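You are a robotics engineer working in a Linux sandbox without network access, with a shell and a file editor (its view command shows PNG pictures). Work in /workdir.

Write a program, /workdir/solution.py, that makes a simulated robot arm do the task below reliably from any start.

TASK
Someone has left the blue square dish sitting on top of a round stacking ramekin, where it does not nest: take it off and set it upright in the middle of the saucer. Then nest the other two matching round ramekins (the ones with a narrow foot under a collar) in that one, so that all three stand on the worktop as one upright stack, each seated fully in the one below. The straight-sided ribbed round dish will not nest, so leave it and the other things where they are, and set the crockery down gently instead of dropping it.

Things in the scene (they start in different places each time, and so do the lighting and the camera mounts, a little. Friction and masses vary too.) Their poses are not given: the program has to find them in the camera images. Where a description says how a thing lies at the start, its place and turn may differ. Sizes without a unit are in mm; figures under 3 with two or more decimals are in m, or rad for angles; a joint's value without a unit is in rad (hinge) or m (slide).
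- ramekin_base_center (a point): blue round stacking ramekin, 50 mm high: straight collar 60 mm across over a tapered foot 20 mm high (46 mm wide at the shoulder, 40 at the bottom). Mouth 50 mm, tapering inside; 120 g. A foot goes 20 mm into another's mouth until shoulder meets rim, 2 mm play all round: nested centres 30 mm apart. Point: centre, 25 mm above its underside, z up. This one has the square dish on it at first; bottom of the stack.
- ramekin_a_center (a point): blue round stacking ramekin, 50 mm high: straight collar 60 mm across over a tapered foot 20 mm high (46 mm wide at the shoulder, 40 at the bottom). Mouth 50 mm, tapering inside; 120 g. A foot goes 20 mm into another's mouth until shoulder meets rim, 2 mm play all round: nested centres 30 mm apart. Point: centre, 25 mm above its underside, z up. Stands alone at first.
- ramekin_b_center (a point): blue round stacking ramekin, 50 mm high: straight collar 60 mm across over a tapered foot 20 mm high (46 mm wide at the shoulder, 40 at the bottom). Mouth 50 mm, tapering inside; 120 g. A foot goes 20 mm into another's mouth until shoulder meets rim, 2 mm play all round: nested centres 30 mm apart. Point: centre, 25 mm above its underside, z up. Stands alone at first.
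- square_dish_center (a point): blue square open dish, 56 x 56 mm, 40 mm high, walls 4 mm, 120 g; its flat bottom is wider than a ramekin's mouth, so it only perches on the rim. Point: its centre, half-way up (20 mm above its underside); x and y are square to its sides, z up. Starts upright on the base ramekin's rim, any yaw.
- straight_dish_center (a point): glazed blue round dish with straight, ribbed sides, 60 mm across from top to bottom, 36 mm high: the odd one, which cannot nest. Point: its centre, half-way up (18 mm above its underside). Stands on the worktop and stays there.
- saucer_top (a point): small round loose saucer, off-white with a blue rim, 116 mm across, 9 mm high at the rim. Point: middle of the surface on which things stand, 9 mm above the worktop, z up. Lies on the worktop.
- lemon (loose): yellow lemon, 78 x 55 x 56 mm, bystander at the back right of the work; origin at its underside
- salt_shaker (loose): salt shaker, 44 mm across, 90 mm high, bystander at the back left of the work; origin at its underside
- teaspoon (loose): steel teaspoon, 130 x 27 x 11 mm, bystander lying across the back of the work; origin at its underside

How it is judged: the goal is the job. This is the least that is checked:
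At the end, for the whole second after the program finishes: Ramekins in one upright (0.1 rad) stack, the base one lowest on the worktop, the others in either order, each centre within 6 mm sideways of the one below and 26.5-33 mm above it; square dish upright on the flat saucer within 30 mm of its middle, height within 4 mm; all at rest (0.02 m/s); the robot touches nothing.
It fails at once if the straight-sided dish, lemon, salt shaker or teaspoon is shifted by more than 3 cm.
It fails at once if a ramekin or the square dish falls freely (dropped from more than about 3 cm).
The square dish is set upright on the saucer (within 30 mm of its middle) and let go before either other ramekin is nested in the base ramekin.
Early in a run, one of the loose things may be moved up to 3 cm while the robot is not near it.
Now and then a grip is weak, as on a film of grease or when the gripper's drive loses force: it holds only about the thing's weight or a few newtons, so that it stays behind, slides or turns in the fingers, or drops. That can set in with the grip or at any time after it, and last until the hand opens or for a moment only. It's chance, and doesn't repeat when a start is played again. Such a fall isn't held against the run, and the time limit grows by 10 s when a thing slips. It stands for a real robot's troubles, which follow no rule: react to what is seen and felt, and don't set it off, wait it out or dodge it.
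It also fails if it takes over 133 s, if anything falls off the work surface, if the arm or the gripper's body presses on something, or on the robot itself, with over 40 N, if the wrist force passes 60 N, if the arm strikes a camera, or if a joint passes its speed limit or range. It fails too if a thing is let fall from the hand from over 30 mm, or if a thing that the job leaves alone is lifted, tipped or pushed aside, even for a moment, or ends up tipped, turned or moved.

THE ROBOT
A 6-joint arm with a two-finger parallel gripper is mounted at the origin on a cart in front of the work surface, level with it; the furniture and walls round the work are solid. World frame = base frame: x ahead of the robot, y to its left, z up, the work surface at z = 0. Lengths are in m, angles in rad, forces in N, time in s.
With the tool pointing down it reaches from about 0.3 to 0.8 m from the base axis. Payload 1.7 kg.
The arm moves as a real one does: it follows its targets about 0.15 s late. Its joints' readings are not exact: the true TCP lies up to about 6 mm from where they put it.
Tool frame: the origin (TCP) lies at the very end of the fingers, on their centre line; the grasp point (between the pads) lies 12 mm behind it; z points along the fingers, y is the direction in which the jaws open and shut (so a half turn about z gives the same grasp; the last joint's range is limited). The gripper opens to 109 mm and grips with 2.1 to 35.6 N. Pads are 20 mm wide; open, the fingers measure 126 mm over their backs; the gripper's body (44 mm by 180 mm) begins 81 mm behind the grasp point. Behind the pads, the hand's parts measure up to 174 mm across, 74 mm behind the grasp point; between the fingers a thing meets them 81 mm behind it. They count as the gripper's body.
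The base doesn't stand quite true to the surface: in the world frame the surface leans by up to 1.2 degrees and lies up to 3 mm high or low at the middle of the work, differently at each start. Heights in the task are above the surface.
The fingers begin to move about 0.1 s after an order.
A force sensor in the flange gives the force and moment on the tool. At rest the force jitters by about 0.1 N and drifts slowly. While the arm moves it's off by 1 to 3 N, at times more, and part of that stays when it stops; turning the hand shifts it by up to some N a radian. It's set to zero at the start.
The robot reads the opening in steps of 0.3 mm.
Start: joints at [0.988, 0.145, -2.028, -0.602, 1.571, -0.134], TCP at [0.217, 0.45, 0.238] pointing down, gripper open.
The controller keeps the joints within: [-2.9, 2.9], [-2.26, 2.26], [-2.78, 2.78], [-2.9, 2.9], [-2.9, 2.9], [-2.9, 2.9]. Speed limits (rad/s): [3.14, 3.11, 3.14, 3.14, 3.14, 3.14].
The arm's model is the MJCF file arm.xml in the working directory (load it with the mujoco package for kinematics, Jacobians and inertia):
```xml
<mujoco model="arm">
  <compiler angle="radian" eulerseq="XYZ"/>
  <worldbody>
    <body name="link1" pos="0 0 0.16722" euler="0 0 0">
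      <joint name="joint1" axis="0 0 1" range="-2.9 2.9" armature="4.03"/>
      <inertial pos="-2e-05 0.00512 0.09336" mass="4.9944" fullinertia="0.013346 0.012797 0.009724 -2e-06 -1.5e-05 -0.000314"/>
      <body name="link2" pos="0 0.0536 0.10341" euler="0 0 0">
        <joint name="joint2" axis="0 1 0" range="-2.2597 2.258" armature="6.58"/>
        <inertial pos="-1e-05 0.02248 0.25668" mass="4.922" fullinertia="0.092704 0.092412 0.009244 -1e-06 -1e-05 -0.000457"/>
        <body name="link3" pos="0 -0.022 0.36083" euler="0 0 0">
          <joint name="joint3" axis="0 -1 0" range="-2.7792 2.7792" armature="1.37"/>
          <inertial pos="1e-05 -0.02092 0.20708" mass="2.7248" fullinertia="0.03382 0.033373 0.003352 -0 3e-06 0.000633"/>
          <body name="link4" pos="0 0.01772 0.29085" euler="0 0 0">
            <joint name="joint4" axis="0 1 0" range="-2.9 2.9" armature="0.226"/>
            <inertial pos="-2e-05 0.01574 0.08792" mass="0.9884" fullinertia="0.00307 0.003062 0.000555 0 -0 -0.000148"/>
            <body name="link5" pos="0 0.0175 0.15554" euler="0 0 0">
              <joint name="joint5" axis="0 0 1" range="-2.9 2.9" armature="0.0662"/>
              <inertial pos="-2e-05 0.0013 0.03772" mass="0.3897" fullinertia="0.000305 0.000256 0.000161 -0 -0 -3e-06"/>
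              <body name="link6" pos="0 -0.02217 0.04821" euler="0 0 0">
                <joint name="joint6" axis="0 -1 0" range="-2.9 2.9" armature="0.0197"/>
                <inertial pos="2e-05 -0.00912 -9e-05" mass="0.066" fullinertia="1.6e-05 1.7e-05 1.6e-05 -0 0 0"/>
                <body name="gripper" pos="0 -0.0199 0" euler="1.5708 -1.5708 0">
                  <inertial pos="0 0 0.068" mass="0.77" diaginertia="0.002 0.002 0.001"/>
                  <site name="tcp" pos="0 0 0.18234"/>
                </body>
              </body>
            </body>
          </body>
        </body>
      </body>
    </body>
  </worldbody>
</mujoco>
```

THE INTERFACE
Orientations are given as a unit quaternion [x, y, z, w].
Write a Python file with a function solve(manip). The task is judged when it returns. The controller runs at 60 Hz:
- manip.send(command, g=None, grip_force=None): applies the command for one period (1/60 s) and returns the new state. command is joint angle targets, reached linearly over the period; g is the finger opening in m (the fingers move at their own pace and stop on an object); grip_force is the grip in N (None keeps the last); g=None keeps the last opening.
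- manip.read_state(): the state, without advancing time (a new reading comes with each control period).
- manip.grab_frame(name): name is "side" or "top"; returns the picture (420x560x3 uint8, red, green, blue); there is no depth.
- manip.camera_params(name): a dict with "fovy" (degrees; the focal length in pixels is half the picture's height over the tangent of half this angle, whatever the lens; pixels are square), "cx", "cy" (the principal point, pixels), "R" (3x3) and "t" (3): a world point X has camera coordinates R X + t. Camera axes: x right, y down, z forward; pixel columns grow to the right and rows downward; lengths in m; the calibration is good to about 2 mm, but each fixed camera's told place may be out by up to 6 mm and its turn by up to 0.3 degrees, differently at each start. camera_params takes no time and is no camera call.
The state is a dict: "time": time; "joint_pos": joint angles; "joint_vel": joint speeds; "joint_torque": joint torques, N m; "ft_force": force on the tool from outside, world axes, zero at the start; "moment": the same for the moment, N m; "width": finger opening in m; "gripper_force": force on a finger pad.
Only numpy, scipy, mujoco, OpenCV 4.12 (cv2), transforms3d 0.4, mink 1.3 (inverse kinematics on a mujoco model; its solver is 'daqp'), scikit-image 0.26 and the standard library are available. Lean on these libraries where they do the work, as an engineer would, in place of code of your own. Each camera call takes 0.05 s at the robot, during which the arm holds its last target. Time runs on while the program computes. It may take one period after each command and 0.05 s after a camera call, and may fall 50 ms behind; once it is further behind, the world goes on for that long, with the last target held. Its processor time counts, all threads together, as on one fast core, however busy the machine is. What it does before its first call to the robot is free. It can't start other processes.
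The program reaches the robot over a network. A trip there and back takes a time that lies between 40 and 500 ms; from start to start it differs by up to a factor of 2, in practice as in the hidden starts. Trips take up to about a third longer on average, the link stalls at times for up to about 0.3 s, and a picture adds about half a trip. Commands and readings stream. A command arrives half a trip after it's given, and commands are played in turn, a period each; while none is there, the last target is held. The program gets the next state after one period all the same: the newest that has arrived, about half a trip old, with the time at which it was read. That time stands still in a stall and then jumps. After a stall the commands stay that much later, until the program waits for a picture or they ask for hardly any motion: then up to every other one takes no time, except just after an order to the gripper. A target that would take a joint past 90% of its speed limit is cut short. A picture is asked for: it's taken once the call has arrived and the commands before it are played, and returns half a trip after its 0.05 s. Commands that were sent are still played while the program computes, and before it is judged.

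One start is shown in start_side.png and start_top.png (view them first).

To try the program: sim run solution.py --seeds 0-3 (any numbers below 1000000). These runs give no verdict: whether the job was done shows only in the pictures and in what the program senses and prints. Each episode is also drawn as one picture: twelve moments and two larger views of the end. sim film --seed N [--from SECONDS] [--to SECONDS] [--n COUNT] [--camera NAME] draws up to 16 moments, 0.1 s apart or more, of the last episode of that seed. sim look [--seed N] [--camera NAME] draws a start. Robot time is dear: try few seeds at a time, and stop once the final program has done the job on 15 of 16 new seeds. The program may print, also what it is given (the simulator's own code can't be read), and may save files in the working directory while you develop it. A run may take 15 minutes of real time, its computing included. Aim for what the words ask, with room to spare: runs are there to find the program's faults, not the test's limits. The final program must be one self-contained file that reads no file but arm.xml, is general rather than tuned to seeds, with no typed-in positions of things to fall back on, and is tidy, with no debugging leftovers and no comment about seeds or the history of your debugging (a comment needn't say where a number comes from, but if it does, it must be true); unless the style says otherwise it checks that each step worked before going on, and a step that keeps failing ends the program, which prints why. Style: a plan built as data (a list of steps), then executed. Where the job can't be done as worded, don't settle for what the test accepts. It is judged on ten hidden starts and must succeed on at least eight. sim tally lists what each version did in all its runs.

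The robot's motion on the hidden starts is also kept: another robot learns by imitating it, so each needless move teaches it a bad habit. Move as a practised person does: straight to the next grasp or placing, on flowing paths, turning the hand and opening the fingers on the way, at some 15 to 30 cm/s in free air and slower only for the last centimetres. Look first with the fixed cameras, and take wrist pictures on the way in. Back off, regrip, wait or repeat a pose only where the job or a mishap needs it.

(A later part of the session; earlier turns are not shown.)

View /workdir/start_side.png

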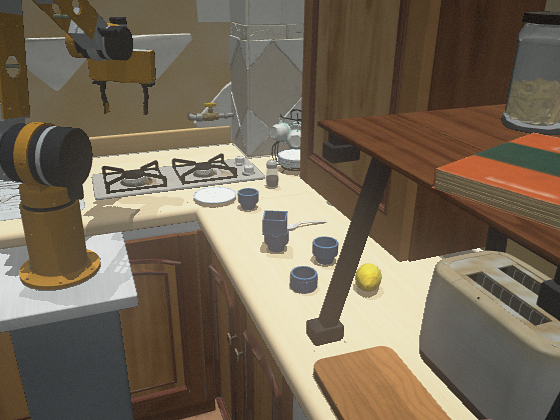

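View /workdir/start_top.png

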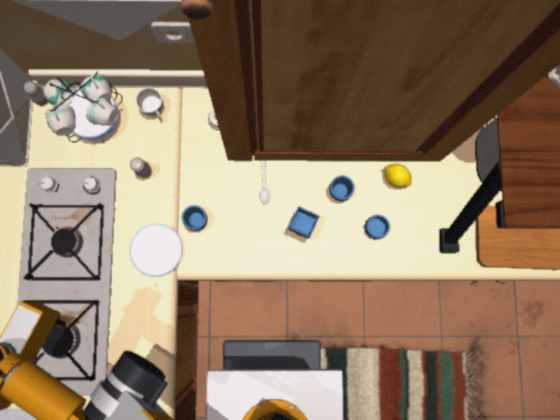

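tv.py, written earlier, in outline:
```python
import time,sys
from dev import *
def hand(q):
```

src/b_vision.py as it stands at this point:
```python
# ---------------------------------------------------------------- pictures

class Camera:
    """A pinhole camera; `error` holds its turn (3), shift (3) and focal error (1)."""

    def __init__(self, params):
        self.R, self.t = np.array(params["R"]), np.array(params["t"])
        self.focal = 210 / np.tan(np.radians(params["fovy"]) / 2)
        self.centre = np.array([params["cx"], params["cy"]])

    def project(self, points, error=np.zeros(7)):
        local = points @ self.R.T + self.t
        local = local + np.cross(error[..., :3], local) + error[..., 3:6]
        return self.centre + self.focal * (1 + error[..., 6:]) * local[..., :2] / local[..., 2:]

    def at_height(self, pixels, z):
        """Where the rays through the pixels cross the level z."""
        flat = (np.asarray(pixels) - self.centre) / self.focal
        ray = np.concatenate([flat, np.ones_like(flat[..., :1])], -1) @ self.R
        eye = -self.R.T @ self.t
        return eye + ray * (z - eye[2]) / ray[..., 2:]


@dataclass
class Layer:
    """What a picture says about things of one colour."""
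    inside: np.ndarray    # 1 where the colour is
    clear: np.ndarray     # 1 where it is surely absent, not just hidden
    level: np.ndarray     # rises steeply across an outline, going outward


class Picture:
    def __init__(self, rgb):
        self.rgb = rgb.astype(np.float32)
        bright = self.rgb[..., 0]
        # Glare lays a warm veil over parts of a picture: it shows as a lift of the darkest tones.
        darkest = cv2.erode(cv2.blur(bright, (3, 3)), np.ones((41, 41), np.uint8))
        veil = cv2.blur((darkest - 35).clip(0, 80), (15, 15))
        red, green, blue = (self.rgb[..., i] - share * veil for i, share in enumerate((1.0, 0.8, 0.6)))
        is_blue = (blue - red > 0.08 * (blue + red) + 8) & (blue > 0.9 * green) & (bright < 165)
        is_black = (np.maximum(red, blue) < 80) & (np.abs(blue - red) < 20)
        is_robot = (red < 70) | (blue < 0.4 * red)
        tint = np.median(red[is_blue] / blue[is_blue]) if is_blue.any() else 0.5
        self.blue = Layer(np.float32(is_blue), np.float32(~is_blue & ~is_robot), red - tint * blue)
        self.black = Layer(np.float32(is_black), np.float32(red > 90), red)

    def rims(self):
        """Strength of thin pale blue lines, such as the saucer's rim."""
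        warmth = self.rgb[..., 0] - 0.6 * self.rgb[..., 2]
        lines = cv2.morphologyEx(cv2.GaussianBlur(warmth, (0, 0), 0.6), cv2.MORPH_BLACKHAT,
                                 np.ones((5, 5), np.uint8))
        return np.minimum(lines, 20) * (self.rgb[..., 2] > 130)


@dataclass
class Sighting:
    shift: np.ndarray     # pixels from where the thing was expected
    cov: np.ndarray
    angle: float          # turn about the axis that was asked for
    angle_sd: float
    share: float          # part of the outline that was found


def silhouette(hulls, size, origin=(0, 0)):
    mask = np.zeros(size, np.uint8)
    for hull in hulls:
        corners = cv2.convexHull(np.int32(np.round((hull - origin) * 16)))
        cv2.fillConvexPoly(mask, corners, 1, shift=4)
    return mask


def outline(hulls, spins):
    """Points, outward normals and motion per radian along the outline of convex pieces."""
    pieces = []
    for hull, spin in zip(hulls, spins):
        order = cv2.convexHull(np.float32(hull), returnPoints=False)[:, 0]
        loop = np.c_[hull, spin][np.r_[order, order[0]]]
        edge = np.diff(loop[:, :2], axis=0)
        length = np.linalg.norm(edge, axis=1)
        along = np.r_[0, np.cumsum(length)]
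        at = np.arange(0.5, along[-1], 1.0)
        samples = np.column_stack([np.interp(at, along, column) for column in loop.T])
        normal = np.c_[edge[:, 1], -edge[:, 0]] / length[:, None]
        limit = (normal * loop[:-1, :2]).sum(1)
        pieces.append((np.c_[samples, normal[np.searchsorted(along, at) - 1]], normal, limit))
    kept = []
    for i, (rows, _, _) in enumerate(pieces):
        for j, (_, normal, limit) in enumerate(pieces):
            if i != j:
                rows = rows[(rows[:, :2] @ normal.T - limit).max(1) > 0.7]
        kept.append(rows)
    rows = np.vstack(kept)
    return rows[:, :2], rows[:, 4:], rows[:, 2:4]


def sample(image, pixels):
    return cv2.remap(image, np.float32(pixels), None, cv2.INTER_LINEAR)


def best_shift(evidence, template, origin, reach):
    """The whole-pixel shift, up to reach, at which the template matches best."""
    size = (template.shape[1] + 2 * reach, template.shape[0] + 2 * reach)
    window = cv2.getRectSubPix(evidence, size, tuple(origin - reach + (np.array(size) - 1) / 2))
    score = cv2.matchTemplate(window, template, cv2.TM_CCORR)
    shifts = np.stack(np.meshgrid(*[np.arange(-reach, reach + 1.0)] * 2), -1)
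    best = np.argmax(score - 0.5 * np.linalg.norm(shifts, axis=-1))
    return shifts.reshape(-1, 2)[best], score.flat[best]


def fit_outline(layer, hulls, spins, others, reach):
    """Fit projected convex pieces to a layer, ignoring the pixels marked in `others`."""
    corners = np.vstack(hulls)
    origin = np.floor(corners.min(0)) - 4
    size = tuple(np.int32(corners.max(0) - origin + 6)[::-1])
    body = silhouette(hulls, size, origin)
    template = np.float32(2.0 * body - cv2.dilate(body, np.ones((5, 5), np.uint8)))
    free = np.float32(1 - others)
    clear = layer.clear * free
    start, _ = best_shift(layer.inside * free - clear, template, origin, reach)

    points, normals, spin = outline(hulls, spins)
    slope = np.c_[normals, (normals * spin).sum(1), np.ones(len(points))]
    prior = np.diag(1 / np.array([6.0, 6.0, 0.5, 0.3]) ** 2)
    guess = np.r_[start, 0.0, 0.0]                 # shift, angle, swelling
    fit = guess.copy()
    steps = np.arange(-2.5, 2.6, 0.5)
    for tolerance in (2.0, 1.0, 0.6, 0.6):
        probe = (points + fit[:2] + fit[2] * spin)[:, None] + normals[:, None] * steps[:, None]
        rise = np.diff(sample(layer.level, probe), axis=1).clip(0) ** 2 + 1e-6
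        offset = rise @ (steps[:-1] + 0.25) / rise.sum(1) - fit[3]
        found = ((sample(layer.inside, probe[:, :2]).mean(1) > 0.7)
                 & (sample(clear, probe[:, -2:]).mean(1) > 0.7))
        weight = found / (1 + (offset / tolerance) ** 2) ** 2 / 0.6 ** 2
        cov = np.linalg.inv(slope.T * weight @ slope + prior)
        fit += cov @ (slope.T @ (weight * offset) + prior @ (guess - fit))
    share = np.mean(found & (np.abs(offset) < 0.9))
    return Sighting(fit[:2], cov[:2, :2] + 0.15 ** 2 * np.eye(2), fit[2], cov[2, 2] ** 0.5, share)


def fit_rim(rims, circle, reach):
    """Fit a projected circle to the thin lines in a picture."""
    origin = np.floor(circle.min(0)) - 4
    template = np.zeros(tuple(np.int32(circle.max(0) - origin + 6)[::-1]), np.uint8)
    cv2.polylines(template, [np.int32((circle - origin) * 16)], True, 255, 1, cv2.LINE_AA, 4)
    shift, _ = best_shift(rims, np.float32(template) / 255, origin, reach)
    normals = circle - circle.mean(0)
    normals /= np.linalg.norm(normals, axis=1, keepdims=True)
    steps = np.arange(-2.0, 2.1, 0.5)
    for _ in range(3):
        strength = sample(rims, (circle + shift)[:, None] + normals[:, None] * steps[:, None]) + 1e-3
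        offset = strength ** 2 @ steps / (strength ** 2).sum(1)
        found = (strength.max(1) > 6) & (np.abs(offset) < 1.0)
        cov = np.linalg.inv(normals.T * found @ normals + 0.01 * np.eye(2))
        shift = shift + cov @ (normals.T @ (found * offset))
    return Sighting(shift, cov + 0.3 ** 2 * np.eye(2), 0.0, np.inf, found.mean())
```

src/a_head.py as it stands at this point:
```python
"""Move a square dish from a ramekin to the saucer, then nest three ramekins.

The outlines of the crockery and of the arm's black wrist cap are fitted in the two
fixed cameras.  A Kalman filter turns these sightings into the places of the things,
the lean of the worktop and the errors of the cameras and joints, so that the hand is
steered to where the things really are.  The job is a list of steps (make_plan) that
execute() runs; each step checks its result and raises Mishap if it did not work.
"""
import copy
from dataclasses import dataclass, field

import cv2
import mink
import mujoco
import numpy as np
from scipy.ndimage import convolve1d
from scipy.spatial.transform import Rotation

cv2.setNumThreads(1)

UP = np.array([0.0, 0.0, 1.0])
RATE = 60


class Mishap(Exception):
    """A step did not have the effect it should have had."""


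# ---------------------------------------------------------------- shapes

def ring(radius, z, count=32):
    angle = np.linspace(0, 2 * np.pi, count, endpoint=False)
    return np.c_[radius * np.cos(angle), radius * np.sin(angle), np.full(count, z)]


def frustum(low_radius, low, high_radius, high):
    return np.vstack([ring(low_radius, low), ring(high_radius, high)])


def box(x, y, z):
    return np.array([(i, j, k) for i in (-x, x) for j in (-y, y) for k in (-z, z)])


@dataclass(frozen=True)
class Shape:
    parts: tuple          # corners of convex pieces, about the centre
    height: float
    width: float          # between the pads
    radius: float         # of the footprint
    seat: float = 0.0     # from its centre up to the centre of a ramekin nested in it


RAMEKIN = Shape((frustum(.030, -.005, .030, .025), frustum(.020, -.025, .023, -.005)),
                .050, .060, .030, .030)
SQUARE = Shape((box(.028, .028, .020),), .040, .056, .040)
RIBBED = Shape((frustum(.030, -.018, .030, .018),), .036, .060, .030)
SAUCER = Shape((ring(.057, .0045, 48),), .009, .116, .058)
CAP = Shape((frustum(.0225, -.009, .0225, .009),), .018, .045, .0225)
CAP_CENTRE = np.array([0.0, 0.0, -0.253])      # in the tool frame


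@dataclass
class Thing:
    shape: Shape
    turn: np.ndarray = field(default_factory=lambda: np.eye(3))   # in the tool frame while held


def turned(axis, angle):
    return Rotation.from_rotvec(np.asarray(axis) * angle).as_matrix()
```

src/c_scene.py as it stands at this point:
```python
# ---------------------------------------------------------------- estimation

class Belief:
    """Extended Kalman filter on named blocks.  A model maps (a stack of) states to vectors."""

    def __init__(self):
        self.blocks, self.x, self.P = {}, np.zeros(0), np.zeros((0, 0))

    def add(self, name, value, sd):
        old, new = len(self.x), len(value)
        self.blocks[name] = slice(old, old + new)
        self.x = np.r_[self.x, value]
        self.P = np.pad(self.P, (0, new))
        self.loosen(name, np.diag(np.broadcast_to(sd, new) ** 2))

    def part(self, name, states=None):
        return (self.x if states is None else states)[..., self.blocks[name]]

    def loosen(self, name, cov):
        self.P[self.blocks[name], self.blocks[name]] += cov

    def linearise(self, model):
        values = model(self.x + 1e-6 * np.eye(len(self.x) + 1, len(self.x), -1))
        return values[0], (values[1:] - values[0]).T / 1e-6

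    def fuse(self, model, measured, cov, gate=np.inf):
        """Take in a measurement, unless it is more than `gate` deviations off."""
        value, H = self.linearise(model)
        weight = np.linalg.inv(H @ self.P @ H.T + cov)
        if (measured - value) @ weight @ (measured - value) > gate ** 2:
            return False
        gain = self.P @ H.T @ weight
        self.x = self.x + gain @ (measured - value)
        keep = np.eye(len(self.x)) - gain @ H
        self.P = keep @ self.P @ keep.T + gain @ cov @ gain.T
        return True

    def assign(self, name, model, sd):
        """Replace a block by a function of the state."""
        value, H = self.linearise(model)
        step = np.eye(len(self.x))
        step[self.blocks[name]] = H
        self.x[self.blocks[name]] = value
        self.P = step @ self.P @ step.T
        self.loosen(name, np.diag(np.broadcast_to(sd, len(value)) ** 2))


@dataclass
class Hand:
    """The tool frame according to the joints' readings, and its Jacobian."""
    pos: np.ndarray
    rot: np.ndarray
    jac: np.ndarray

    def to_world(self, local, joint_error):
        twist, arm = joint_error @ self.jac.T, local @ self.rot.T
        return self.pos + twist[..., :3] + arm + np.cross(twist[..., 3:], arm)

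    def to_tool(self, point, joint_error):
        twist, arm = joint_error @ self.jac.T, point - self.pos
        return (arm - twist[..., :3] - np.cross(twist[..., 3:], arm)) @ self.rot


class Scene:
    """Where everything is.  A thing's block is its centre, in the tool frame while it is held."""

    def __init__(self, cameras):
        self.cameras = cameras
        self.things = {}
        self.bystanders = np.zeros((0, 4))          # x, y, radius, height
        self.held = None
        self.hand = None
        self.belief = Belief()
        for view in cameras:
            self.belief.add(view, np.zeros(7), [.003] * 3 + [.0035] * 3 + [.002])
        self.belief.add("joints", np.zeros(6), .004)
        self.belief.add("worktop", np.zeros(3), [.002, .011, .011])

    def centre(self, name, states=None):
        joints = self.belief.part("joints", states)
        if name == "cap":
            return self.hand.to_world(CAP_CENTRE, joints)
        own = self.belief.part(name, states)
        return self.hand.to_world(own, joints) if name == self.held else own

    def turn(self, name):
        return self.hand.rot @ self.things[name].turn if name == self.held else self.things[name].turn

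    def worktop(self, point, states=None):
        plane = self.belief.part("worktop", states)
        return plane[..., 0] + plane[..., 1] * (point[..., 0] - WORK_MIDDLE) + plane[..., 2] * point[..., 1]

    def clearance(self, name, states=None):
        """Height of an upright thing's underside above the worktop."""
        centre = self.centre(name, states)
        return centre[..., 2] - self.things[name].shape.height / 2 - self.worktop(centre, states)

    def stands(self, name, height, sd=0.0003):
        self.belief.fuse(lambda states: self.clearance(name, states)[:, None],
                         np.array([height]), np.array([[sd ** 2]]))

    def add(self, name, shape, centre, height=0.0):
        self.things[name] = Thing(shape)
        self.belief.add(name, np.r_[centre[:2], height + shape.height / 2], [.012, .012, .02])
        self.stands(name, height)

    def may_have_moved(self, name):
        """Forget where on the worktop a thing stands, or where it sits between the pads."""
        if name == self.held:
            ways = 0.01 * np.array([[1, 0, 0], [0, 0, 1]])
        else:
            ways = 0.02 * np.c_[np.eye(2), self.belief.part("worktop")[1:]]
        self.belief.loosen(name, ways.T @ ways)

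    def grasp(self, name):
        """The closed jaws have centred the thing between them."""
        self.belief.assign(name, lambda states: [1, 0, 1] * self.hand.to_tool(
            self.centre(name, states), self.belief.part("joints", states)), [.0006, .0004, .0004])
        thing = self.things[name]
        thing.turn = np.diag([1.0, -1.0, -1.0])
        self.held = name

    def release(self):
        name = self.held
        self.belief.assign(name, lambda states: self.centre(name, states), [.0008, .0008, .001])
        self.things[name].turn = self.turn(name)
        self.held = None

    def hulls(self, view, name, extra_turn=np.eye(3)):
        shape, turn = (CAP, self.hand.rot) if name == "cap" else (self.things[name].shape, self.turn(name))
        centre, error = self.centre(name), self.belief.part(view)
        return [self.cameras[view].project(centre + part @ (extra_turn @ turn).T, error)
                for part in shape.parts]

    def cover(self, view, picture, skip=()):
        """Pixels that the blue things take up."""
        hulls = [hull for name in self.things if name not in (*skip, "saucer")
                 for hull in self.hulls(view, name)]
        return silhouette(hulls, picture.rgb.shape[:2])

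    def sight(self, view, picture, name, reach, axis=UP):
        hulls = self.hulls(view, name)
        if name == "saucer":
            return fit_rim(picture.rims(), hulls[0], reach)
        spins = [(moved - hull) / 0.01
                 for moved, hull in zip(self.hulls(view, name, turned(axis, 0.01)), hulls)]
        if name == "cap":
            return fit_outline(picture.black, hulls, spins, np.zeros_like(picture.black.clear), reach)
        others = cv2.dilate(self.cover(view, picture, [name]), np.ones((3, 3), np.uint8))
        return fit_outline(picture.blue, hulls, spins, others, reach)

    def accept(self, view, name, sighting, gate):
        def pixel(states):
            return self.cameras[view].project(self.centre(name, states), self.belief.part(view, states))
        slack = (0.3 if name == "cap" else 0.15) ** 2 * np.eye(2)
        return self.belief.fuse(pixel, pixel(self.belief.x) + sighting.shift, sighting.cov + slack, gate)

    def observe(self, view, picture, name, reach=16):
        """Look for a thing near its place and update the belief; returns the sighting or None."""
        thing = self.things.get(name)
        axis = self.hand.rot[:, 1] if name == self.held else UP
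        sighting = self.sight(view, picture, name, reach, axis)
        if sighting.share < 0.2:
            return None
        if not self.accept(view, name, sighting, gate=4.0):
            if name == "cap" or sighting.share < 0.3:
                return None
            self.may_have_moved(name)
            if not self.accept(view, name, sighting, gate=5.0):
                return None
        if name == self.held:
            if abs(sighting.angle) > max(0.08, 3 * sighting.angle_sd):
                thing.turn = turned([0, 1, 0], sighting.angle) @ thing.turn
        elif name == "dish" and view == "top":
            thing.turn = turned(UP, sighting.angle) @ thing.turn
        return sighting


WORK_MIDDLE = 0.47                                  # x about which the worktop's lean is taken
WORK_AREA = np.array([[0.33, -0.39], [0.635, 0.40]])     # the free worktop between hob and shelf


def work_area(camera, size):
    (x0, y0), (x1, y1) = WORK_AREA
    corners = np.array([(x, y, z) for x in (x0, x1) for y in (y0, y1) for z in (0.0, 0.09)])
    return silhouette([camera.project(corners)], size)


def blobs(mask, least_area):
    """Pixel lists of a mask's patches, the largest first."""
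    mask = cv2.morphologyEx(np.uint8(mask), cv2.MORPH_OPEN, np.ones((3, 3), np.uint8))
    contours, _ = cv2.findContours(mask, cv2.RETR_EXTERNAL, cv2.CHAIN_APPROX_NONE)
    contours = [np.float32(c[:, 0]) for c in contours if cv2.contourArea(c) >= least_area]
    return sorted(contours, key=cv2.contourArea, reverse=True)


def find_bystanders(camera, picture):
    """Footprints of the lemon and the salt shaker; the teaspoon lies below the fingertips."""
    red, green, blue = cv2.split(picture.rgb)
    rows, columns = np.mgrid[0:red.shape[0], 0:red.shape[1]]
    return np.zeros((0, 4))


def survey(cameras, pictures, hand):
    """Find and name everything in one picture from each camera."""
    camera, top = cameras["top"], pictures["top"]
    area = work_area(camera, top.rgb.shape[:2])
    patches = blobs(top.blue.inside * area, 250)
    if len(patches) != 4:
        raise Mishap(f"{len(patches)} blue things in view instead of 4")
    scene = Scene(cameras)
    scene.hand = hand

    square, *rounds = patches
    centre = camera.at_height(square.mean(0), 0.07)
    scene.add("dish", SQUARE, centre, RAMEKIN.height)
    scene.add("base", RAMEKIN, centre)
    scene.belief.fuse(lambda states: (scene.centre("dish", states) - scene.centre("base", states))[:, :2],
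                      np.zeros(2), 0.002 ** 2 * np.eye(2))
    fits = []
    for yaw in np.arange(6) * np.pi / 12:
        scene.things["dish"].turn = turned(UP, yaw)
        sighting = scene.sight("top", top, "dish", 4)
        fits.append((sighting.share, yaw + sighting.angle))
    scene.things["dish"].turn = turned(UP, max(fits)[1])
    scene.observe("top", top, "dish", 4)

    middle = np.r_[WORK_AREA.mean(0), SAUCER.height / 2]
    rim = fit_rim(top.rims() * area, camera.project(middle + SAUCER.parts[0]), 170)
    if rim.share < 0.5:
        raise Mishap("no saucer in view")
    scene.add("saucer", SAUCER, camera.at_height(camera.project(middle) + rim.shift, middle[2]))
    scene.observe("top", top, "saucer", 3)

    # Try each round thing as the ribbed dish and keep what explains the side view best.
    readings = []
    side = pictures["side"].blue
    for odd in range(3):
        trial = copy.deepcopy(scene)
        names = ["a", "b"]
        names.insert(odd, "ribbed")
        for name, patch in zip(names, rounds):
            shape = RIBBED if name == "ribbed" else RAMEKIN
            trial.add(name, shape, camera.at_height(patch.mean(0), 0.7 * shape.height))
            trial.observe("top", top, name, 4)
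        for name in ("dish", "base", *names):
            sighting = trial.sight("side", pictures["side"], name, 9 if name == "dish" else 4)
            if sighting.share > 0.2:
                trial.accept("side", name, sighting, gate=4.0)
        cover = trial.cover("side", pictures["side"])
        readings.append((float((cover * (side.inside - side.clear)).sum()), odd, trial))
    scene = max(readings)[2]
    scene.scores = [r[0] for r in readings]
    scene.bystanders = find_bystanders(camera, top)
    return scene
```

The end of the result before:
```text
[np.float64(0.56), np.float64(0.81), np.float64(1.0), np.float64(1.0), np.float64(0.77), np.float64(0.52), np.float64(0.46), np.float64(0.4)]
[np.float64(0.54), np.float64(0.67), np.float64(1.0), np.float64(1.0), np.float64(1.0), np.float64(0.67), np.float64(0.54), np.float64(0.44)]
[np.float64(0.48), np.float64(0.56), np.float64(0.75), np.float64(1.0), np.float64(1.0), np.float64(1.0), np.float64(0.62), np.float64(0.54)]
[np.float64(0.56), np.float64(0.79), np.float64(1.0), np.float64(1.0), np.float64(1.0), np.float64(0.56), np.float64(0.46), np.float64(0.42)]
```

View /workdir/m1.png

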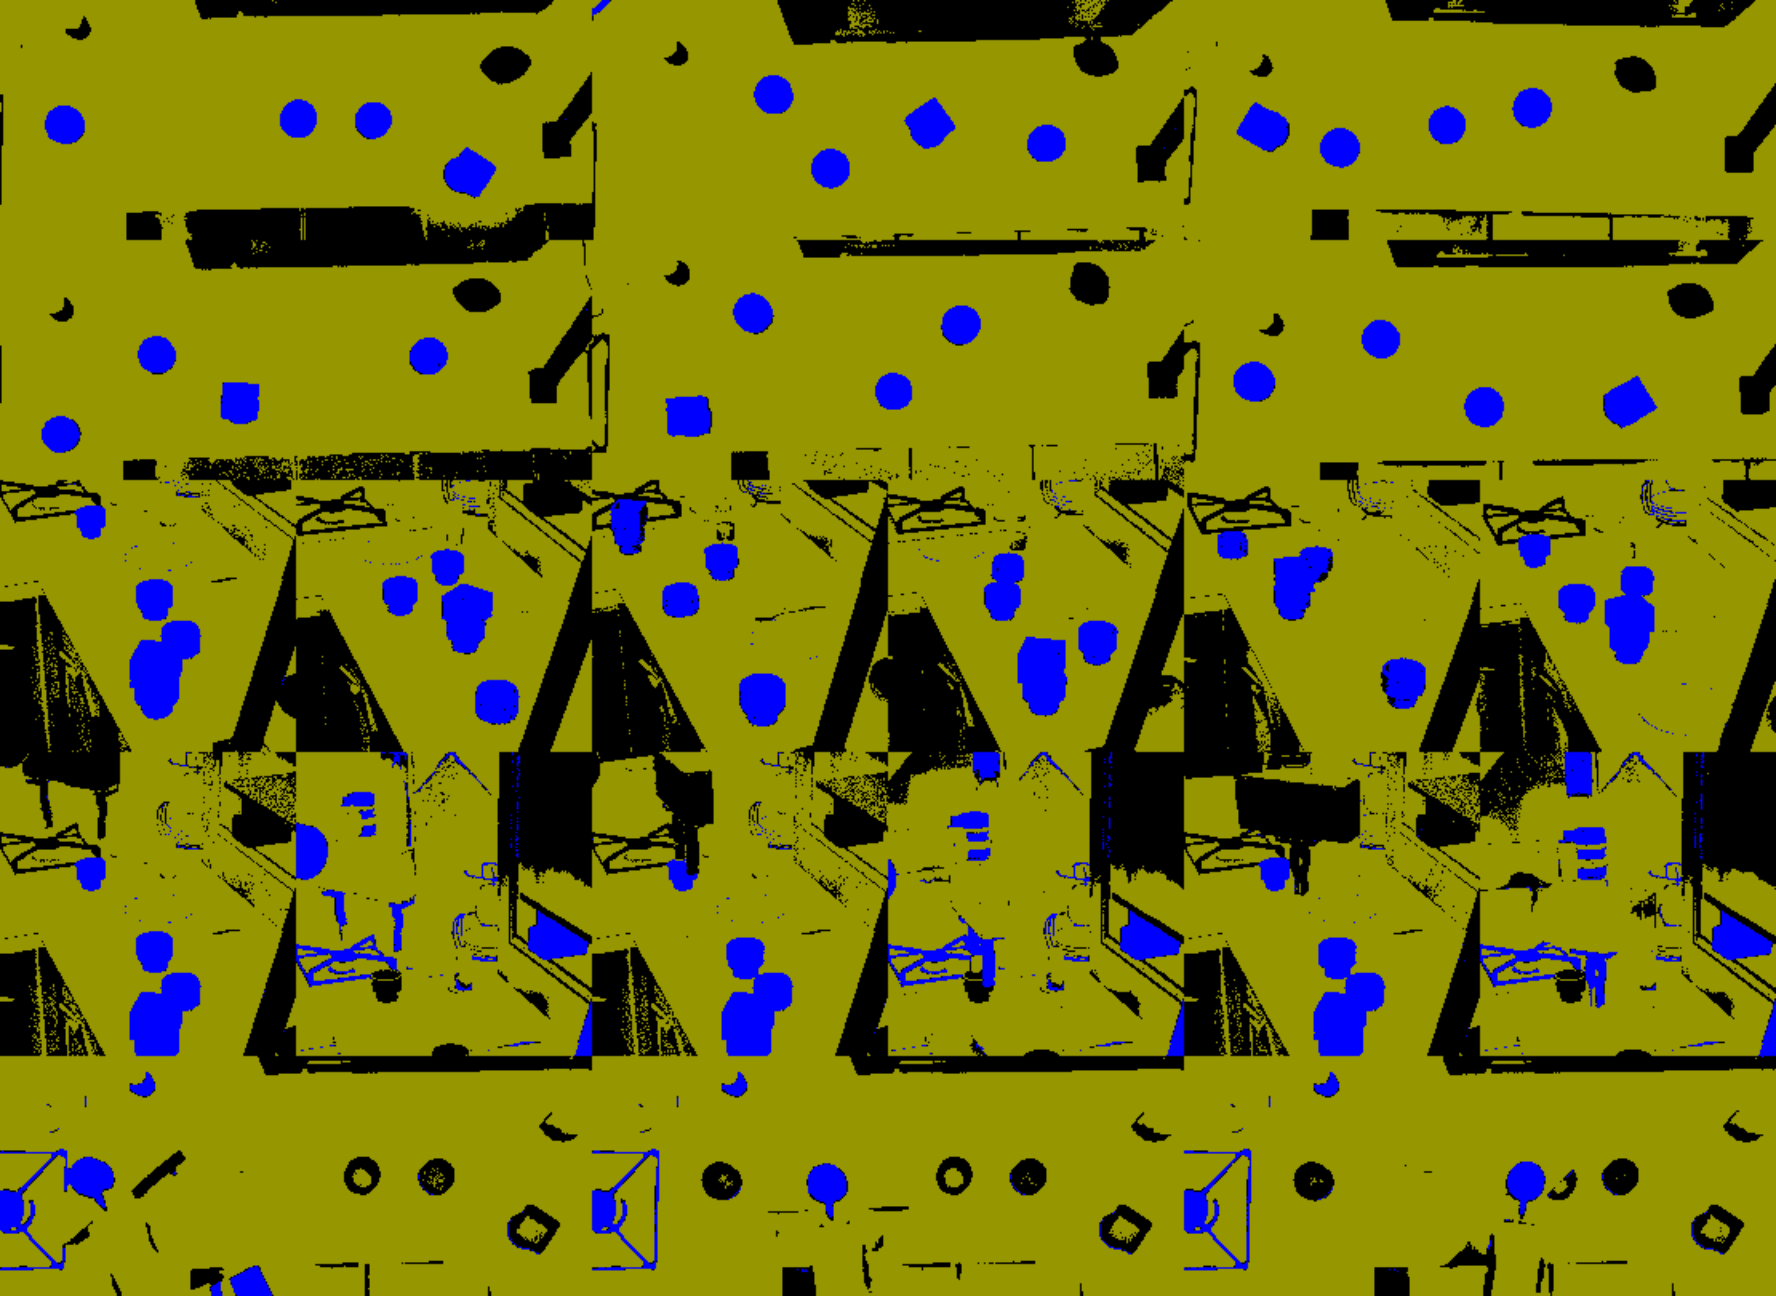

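```bash
cd /workdir; python - <<'E'
import re
s=open('src/b_vision.py').read()
s=s.replace("0.08 * (blue + red) + 8","0.07 * (blue + red) + 6")
open('src/b_vision.py','w').write(s)
s=open('src/a_head.py').read()
s=s.replace("SAUCER = Shape((ring(.057, .0045, 48),), .009, .116, .058)","SAUCER = Shape((ring(.061, .0045, 48),), .009, .122, .061)     # the blue rim as it is seen")
open('src/a_head.py','w').write(s)
s=open('src/c_scene.py').read()
a=s.index('def find_bystanders');b=s.index('def survey')
s=s[:a]+'''def find_bystanders(camera, picture):
    """Points on the outlines of the lemon and the salt shaker, at the back of the work."""
    near_blue = cv2.dilate(picture.blue.inside, np.ones((7, 7), np.uint8))
    outlines = blobs((1 - picture.blue.clear) * (1 - near_blue), 10)
    points = camera.at_height(np.vstack([np.zeros((0, 2)), *outlines])[::3], 0.028)[:, :2]
    return points[(points[:, 0] > WORK_MIDDLE) & (points < WORK_AREA[1]).all(1) & (points > WORK_AREA[0]).all(1)]


'''+s[b:]
s=s.replace("np.zeros((0, 4))          # x, y, radius, height","np.zeros((0, 2))")
open('src/c_scene.py','w').write(s)
E
python tv.py
```

View /workdir/m1.png

View /workdir/m2.png

```text
0 0.503 [-212. -236.    0.] plane [ -0.591 -12.331   0.691] dish-base [ 0.263 -1.907 44.993] [ 0.406 -0.272  0.07 ]
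     top dish(0.11 -0.01|0.61) base(0.42 -0.55|0.39) saucer(0.00 -0.01|1.00) a(0.02 -0.01|0.99) b(-0.01 -0.11|1.00) ribbed(-0.16 0.16|0.80)
     side dish(-0.03 -0.21|0.45) base(-0.04 -0.21|0.52) a(-0.02 -0.10|0.88) b(-0.10 0.09|0.90) ribbed(0.23 0.12|0.63) cap(-1.36 -1.31|0.86)
1 0.64 [-229. -313.    0.] plane [-0.017 -4.154 12.38 ] dish-base [ 0.024 -0.507 44.992] [0.582 0.101 0.071]
     top dish(0.08 -0.14|0.63) base(-0.59 -1.15|0.29) saucer(0.00 0.00|1.00) a(0.02 0.01|1.00) b(0.04 0.03|1.00) ribbed(-0.08 0.03|0.95)
     side dish(-0.15 0.00|0.70) base(-0.02 -0.07|0.60) a(0.00 -0.02|1.00) b(0.01 -0.10|1.00) ribbed(0.14 0.15|1.00) cap(1.51 -0.05|0.60)
2 0.567 [-149. -117.    0.] plane [0.084 0.593 9.4  ] dish-base [-1.016 -1.849 44.818] [ 0.547 -0.103  0.069]
     top dish(0.20 -0.23|0.64) base(-0.11 -0.85|0.31) saucer(-0.00 0.00|1.00) a(0.04 -0.07|1.00) b(-0.01 -0.14|1.00) ribbed(-0.04 0.00|0.67)
     side dish(0.14 0.09|0.71) base(0.01 -0.24|0.57) a(-0.03 -0.05|0.73) b(-0.06 0.12|0.74) ribbed(0.05 -0.05|0.79) cap(0.03 -0.81|0.60)
3 0.563 [-144. -376.    0.] plane [-0.692  0.495  4.027] dish-base [-0.269 -1.635 44.868] [ 0.476 -0.039  0.069]
     top dish(0.03 0.03|0.71) base(1.10 -2.26|0.26) saucer(0.00 0.00|1.00) a(0.02 -0.01|0.99) b(0.01 -0.10|1.00) ribbed(-0.02 0.02|0.90)
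     side dish(-0.08 0.06|0.38) base(-0.05 -0.13|0.67) a(-0.01 0.06|0.79) b(-0.10 -0.02|0.96) ribbed(0.10 0.11|0.50) cap(0.11 0.55|0.58)
4 0.546 [-268. -373.    0.] plane [ 0.074 -7.438 -0.162] dish-base [ 2.282  0.241 45.058] [ 0.516 -0.085  0.07 ]
     top dish(-0.05 0.00|0.68) base(0.73 -0.76|0.30) saucer(-0.00 -0.01|1.00) a(-0.01 -0.11|1.00) b(0.04 -0.05|1.00) ribbed(-0.09 0.14|0.85)
     side dish(0.15 -0.02|0.60) base(-0.08 0.13|0.58) a(-0.10 0.07|0.85) b(-0.09 -0.11|1.00) ribbed(0.13 0.12|0.69) cap(-1.43 -0.60|0.90)
5 0.571 [-198. -245.    0.] plane [-0.181 -3.795 18.737] dish-base [-0.7    0.354 45.061] [0.39  0.289 0.076]
     top dish(-0.02 -0.10|0.60) base(-2.46 -0.62|0.24) saucer(-0.00 -0.02|0.88) a(-0.04 0.09|1.00) b(0.02 -0.08|1.00) ribbed(-0.06 0.05|0.94)
     side dish(-0.42 -0.69|0.26) base(0.01 0.04|0.60) a(0.12 0.05|0.53) b(-0.07 0.03|0.89) ribbed(0.19 -0.04|0.83) cap(-0.76 -0.41|0.60)
6 0.638 [-168. -290.    0.] plane [0.667 0.733 2.718] dish-base [-1.587 -0.071 44.954] [0.477 0.298 0.071]
     top dish(0.01 0.02|0.63) base(-0.02 0.33|0.43) saucer(-0.01 0.00|1.00) a(-0.03 0.06|1.00) b(0.03 -0.09|1.00) ribbed(0.01 0.00|1.00)
     side dish(-0.06 0.07|0.48) base(0.00 -0.95|0.24) a(0.07 0.06|0.73) b(-0.09 0.02|1.00) ribbed(0.00 -0.04|0.76) cap(-0.27 0.96|0.60)
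7 0.504 [-120. -177.    0.] plane [-0.033 -1.715 14.104] dish-base [-2.753  0.655 45.016] [ 0.435 -0.251  0.067]
     top dish(-0.01 0.10|0.72) base(-0.07 -0.41|0.30) saucer(-0.00 0.01|1.00) a(0.01 -0.06|1.00) b(-0.07 -0.05|1.00) ribbed(0.08 0.07|0.70)
     side dish(-0.01 -0.16|0.67) base(0.04 -0.07|0.56) a(-0.07 0.00|0.83) b(-0.04 0.24|0.94) ribbed(0.07 -0.28|0.76) cap(-0.72 0.39|0.60)
8 0.453 [-191. -220.    0.] plane [-0.395 -6.755 -4.053] dish-base [ 2.114 -0.434 45.003] [0.414 0.305 0.069]
     top dish(0.04 -0.18|0.63) base(-0.49 -0.18|0.39) saucer(0.00 0.00|0.69) a(-0.00 0.01|1.00) b(-0.05 0.02|1.00) ribbed(0.02 0.06|1.00)
     side dish(-0.10 -2.60|0.19) base(-0.32 -0.01|0.49) a(0.01 0.00|1.00) b(0.02 0.11|0.91) ribbed(0.04 -0.24|0.72) cap(0.40 -0.76|0.65)
9 0.484 [-216. -242.    0.] plane [  0.045 -11.256  -2.547] dish-base [-2.475  2.097 45.148] [ 0.432 -0.249  0.071]
     top dish(0.04 0.07|0.74) base(2.31 0.61|0.14) saucer(-0.00 0.01|1.00) a(-0.00 0.01|1.00) b(-0.05 -0.03|1.00) ribbed(0.05 -0.05|0.89)
     side dish(-0.03 -0.16|0.64) base(0.10 0.12|0.62) a(0.05 -0.05|0.75) b(-0.01 0.14|0.98) ribbed(-0.13 -0.02|0.62) cap(0.33 -1.70|0.62)
10 0.522 [-103.  -12.    0.] plane [  0.283 -16.198  12.387] dish-base [ 3.221  0.603 45.008] [0.441 0.05  0.071]
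     top dish(-0.08 -0.25|0.64) base(-1.08 -0.77|0.39) saucer(-0.00 0.00|1.00) a(-0.08 -0.07|1.00) b(0.06 0.13|1.00) ribbed(0.21 0.11|0.61)
     side dish(0.25 0.17|0.36) base(-0.15 0.21|0.59) a(-0.19 0.37|0.58) b(0.12 -0.15|0.83) ribbed(0.15 -0.49|0.68) cap(-0.24 0.06|0.59)
11 0.4 [-167. -224.    0.] plane [ 0.285  2.262 -5.723] dish-base [-0.862  0.012 45.026] [ 0.453 -0.087  0.071]
     top dish(0.02 0.11|0.70) base(0.89 -0.27|0.33) saucer(-0.00 -0.01|1.00) a(0.02 -0.08|1.00) b(-0.05 -0.00|1.00) ribbed(-0.02 0.05|0.71)
     side dish(0.01 -0.09|0.49) base(0.05 -0.05|0.60) a(-0.11 -0.01|0.84) b(0.05 0.07|1.00) ribbed(0.06 0.08|0.67) cap(-3.28 -1.36|0.58)
12 0.494 [-255. -256.    0.] plane [ 0.005  2.858 -8.569] dish-base [ 2.15   0.893 45.155] [ 0.455 -0.263  0.072]
     top dish(0.12 -0.13|0.59) base(0.99 -0.49|0.34) saucer(0.00 0.00|1.00) a(-0.02 -0.04|1.00) b(0.03 -0.06|1.00) ribbed(0.02 -0.10|0.98)
     side dish(0.21 -0.23|0.46) base(-0.07 0.11|0.60) a(-0.02 0.10|0.99) b(-0.08 -0.05|0.97) ribbed(-0.13 0.12|0.48) cap(-1.06 -0.18|0.58)
13 0.38 [-108. -309.    0.] plane [ -0.104 -12.663   5.429] dish-base [ 1.34  -0.917 44.97 ] [0.415 0.285 0.072]
     top dish(-0.03 -0.03|0.62) base(-1.58 -0.97|0.36) saucer(-0.00 0.00|1.00) a(-0.03 -0.01|1.00) b(-0.02 0.00|1.00) ribbed(0.03 0.01|1.00)
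     side dish(-0.02 -0.22|0.32) base(-0.05 -0.13|0.57) a(0.00 0.11|0.99) b(-0.02 0.04|1.00) ribbed(-0.04 -0.07|1.00) cap(0.79 -1.09|0.60)
14 0.487 [-267. -284.    0.] plane [-0.629 -2.853 -4.189] dish-base [-0.497  0.461 45.047] [0.483 0.006 0.069]
     top dish(0.01 0.03|0.69) base(0.45 -0.69|0.28) saucer(0.00 -0.00|1.00) a(0.01 -0.04|1.00) b(-0.01 0.01|0.96) ribbed(-0.05 -0.01|0.92)
     side dish(-0.00 -0.20|0.44) base(0.02 0.04|0.59) a(-0.05 -0.03|0.94) b(0.00 0.01|0.60) ribbed(0.13 0.24|0.51) cap(-2.24 -1.49|0.65)
15 0.512 [-146. -224.    0.] plane [-0.872  5.493 13.395] dish-base [ 1.531 -1.373 44.922] [ 0.438 -0.224  0.066]
     top dish(-0.00 -0.04|0.64) base(-0.59 -0.53|0.43) saucer(0.00 0.00|1.00) a(0.01 0.01|1.00) b(-0.03 -0.00|1.00) ribbed(0.01 0.01|1.00)
     side dish(0.04 0.09|0.70) base(-0.09 -0.11|0.57) a(0.02 -0.02|0.88) b(-0.00 0.06|1.00) ribbed(0.02 -0.07|1.00) cap(-0.52 -1.27|0.60)
```

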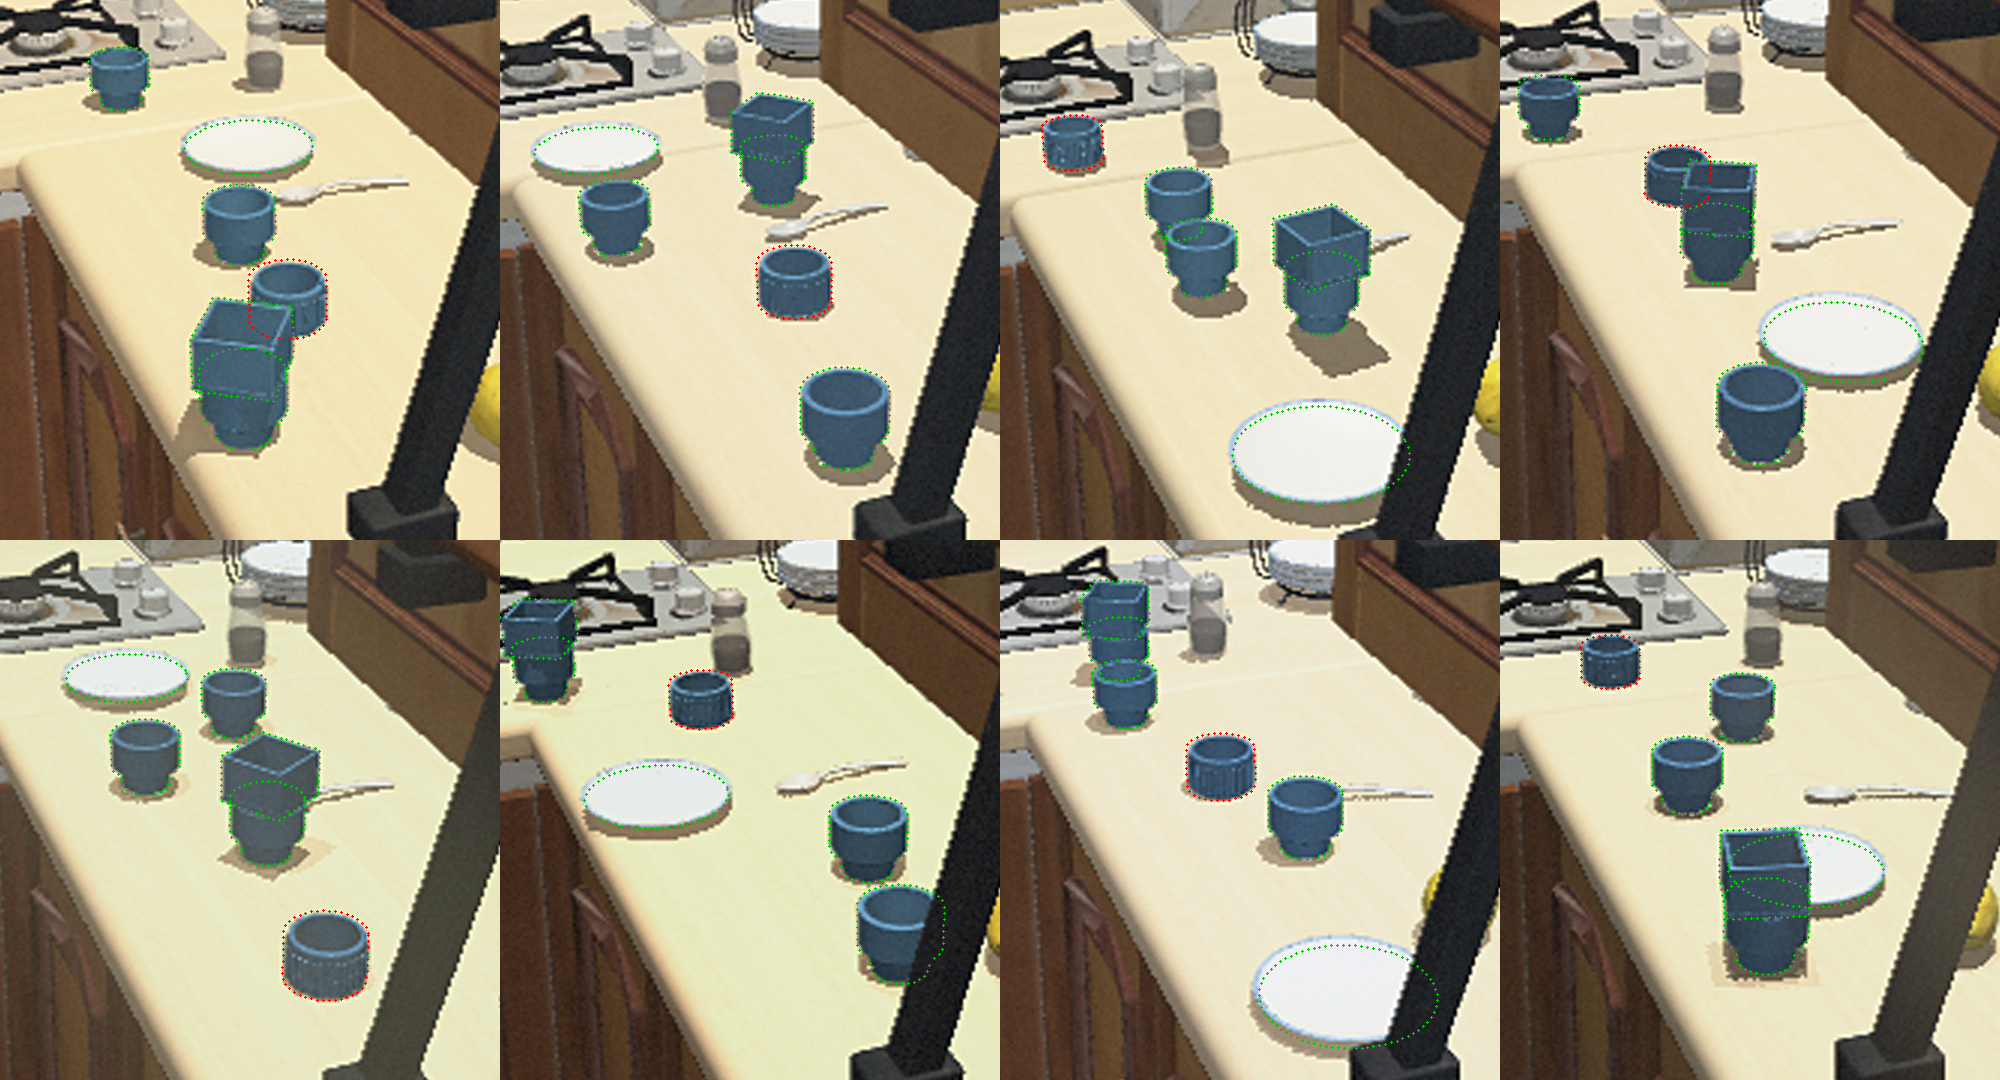

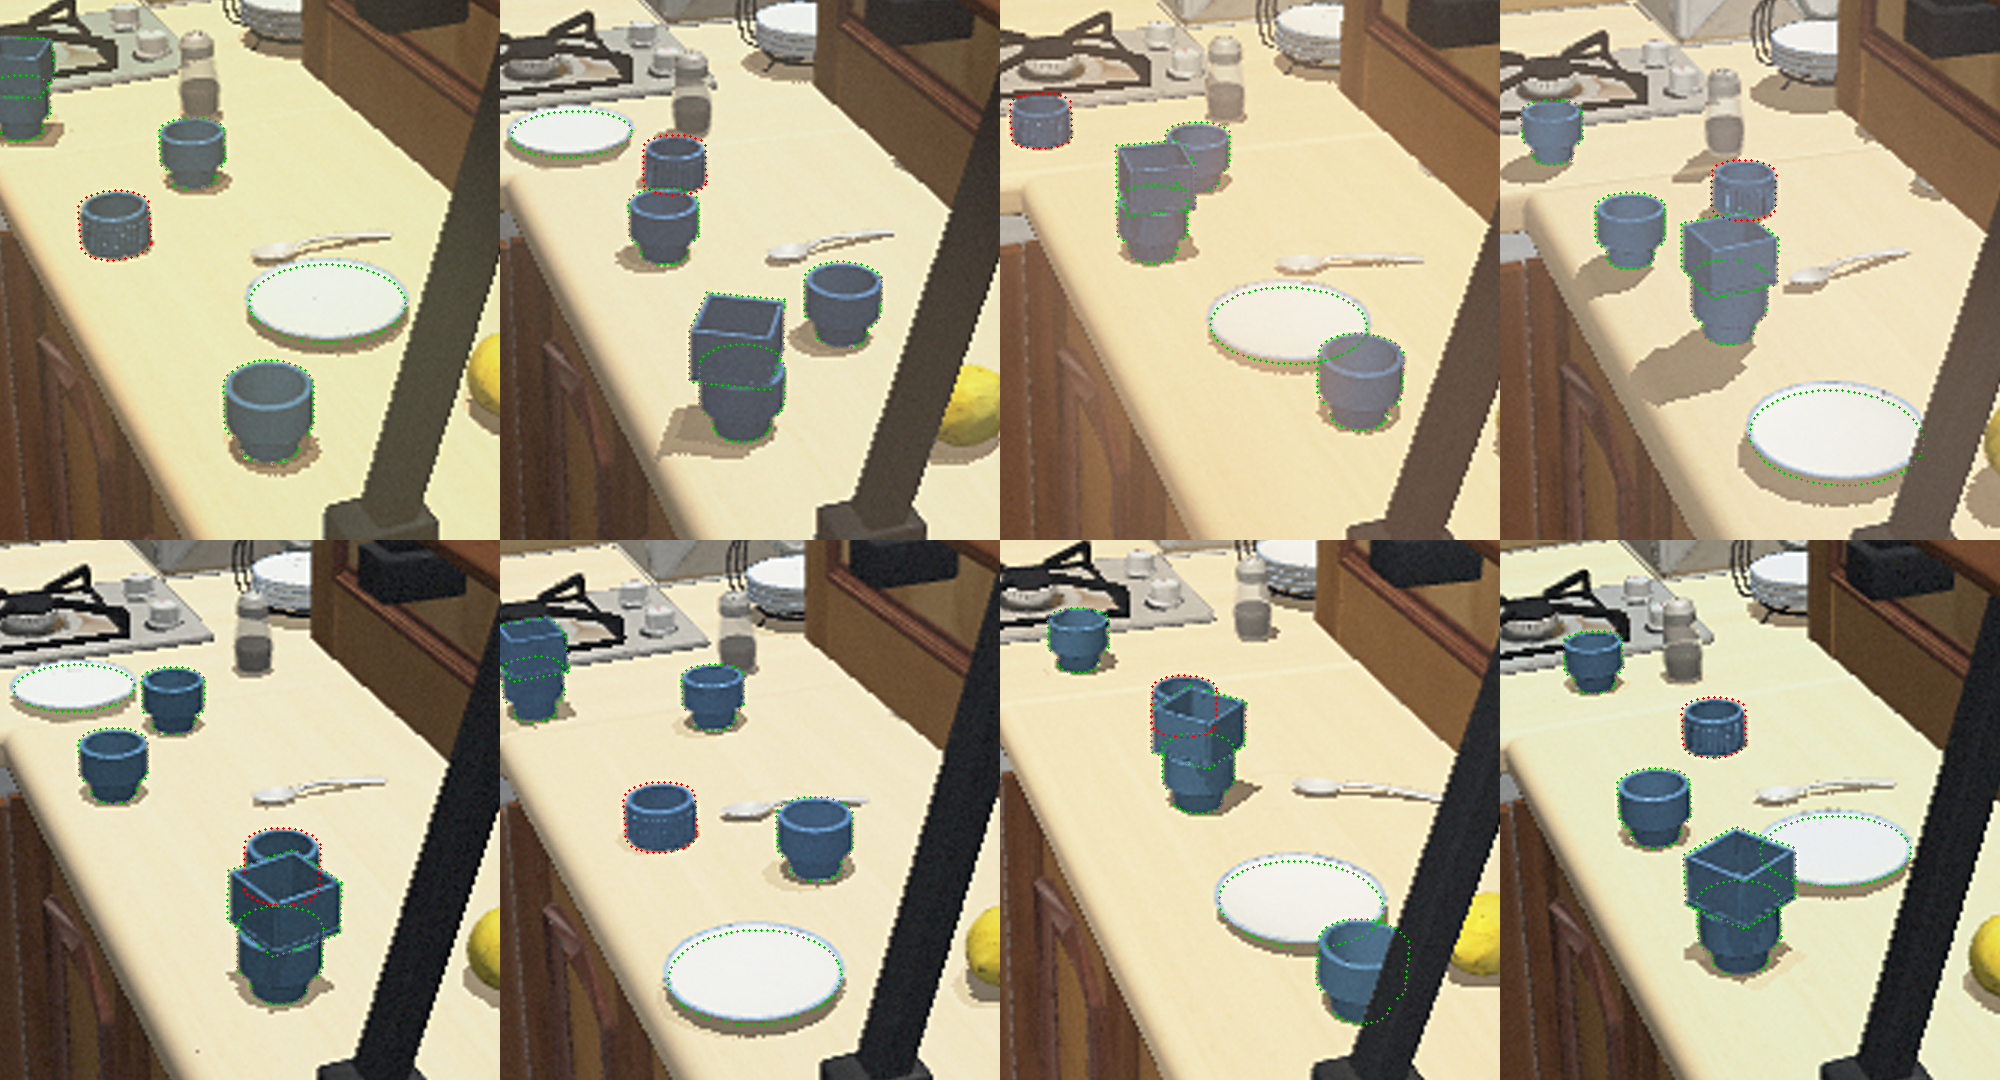

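```bash
cd /workdir; python - <<'E'
from tv import *
import cProfile,pstats
d=D[3]
def f():
    cams={c:Camera(d['par'][c]) for c in('top','side')};pics={c:Picture(d['im'][c][0]) for c in cams};survey(cams,pics,hand(Q0))
cProfile.run('f()','/tmp/p');pstats.Stats('/tmp/p').sort_stats('tottime').print_stats(12)
for d in D:
    cams={c:Camera(d['par'][c]) for c in('top','side')};pics={c:Picture(d['im'][c][0]) for c in cams};sc=survey(cams,pics,hand(Q0))
    cam=cams['top'];o=[]
    for y in(.08,-.3):
        xs=np.arange(.6,.67,.0005);v=sample(pics['top'].rgb[...,0].copy(),cam.project(np.c_[xs,xs*0+y,xs*0+.096])[None])[0];o.append(xs[np.argmin(np.diff(v,1)[:]+0)] if 0 else xs[np.where(v>170)[0][-1]])
    ys=np.arange(-.36,-.43,-.0005);v=sample(pics['top'].rgb[...,0].copy(),cam.project(np.c_[ys*0+.455,ys,ys*0+.01])[None])[0];o.append(ys[np.argmax(v<130)])
    # fingertip against cap in the side view
    s=sc.sight('side',pics['side'],'cap',5);h=sc.hand;e=sc.belief.part('side');r=[]
    for sg in(-1,1):
        zs=np.arange(-.02,.015,.0002)
        best=[]
        for yy in np.arange(.05,.066,.002):
          P=cams['side'].project(h.to_world(np.c_[zs*0,zs*0+sg*yy,zs],np.zeros(6)),e)+s.shift
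          v=sample(pics['side'].rgb[...,0].copy(),P[None])[0];k=np.where(v<(v[-1]+45)/2)[0]
          if len(k):best.append(zs[k[-1]])
        r.append(max(best)*1e3 if best else np.nan)
    print(np.array(o),np.array(r),len(sc.bystanders),sc.bystanders.min(0), [sc.centre(n)[:2].round(2).tolist() for n in('a','b','saucer')])
E
```

```text
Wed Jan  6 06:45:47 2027    /tmp/p

         59398 function calls (58849 primitive calls) in 0.366 seconds

   Ordered by: internal time
   List reduced from 234 to 12 due to restriction <12>

   ncalls  tottime  percall  cumtime  percall filename:lineno(function)
       33    0.071    0.002    0.071    0.002 {matchTemplate}
       31    0.057    0.002    0.187    0.006 <string>:181(fit_outline)
        2    0.033    0.016    0.079    0.039 <string>:104(__init__)
        8    0.024    0.003    0.024    0.003 <string>:110(<genexpr>)
      324    0.009    0.000    0.036    0.000 <string>:82(project)
      695    0.007    0.000    0.007    0.000 {method 'reduce' of 'numpy.ufunc' objects}
        2    0.007    0.003    0.007    0.003 {erode}
        4    0.006    0.002    0.006    0.002 {blur}
       63    0.006    0.000    0.006    0.000 {dilate}


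[ 0.629  0.629 -0.394] [8.4 8.6] 33 [ 0.54  -0.378] [[0.49, 0.32], [0.49, -0.03], [0.57, 0.15]]
[ 0.638  0.635 -0.402] [4.4 6. ] 36 [ 0.562 -0.327] [[0.47, -0.31], [0.42, 0.06], [0.46, 0.26]]
[ 0.638  0.636 -0.401] [7.2 6.8] 32 [ 0.568 -0.325] [[0.5, 0.11], [0.48, -0.0], [0.47, -0.29]]
[ 0.631  0.632 -0.408] [6.2 7.4] 35 [ 0.579 -0.344] [[0.41, 0.29], [0.42, -0.29], [0.53, -0.19]]
[ 0.627  0.626 -0.399] [ 7.2 10. ] 26 [ 0.584 -0.378] [[0.57, 0.14], [0.46, 0.06], [0.51, 0.28]]
[ 0.63   0.628 -0.4  ] [6.2 6.4] 35 [ 0.566 -0.328] [[0.51, -0.28], [0.55, -0.15], [0.43, 0.02]]
[ 0.634  0.635 -0.406] [7.8 5.8] 30 [ 0.55  -0.296] [[0.45, 0.19], [0.52, -0.1], [0.47, -0.32]]
[ 0.634  0.634 -0.4  ] [5.  5.8] 30 [ 0.554 -0.307] [[0.56, 0.13], [0.46, 0.01], [0.51, -0.15]]
[ 0.633  0.633 -0.405] [6.2 6.8] 36 [ 0.567 -0.343] [[0.44, -0.29], [0.53, 0.13], [0.55, -0.14]]
[ 0.64   0.641 -0.401] [6.8 6. ] 35 [ 0.547 -0.344] [[0.46, 0.03], [0.55, -0.15], [0.45, 0.3]]
[ 0.634  0.633 -0.399] [5.8 4.4] 36 [ 0.575 -0.358] [[0.52, 0.18], [0.51, -0.24], [0.5, -0.12]]
[ 0.624  0.624 -0.404] [6.6 6.6] 37 [ 0.545 -0.371] [[0.41, 0.32], [0.42, 0.07], [0.47, -0.27]]
[ 0.632  0.633 -0.399] [5.8 6.6] 28 [ 0.579 -0.347] [[0.43, 0.07], [0.52, 0.2], [0.45, 0.3]]
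[ 0.638  0.638 -0.402] [5.6 7.2] 26 [ 0.575 -0.345] [[0.57, 0.2], [0.55, -0.12], [0.44, -0.26]]
[ 0.631  0.632 -0.397] [7.6 8.8] 26 [ 0.566 -0.318] [[0.46, 0.32], [0.5, -0.31], [0.5, -0.19]]
[ 0.631  0.631 -0.397] [6.2 7.2] 36 [ 0.55  -0.359] [[0.48, 0.33], [0.44, -0.01], [0.56, -0.11]]
```

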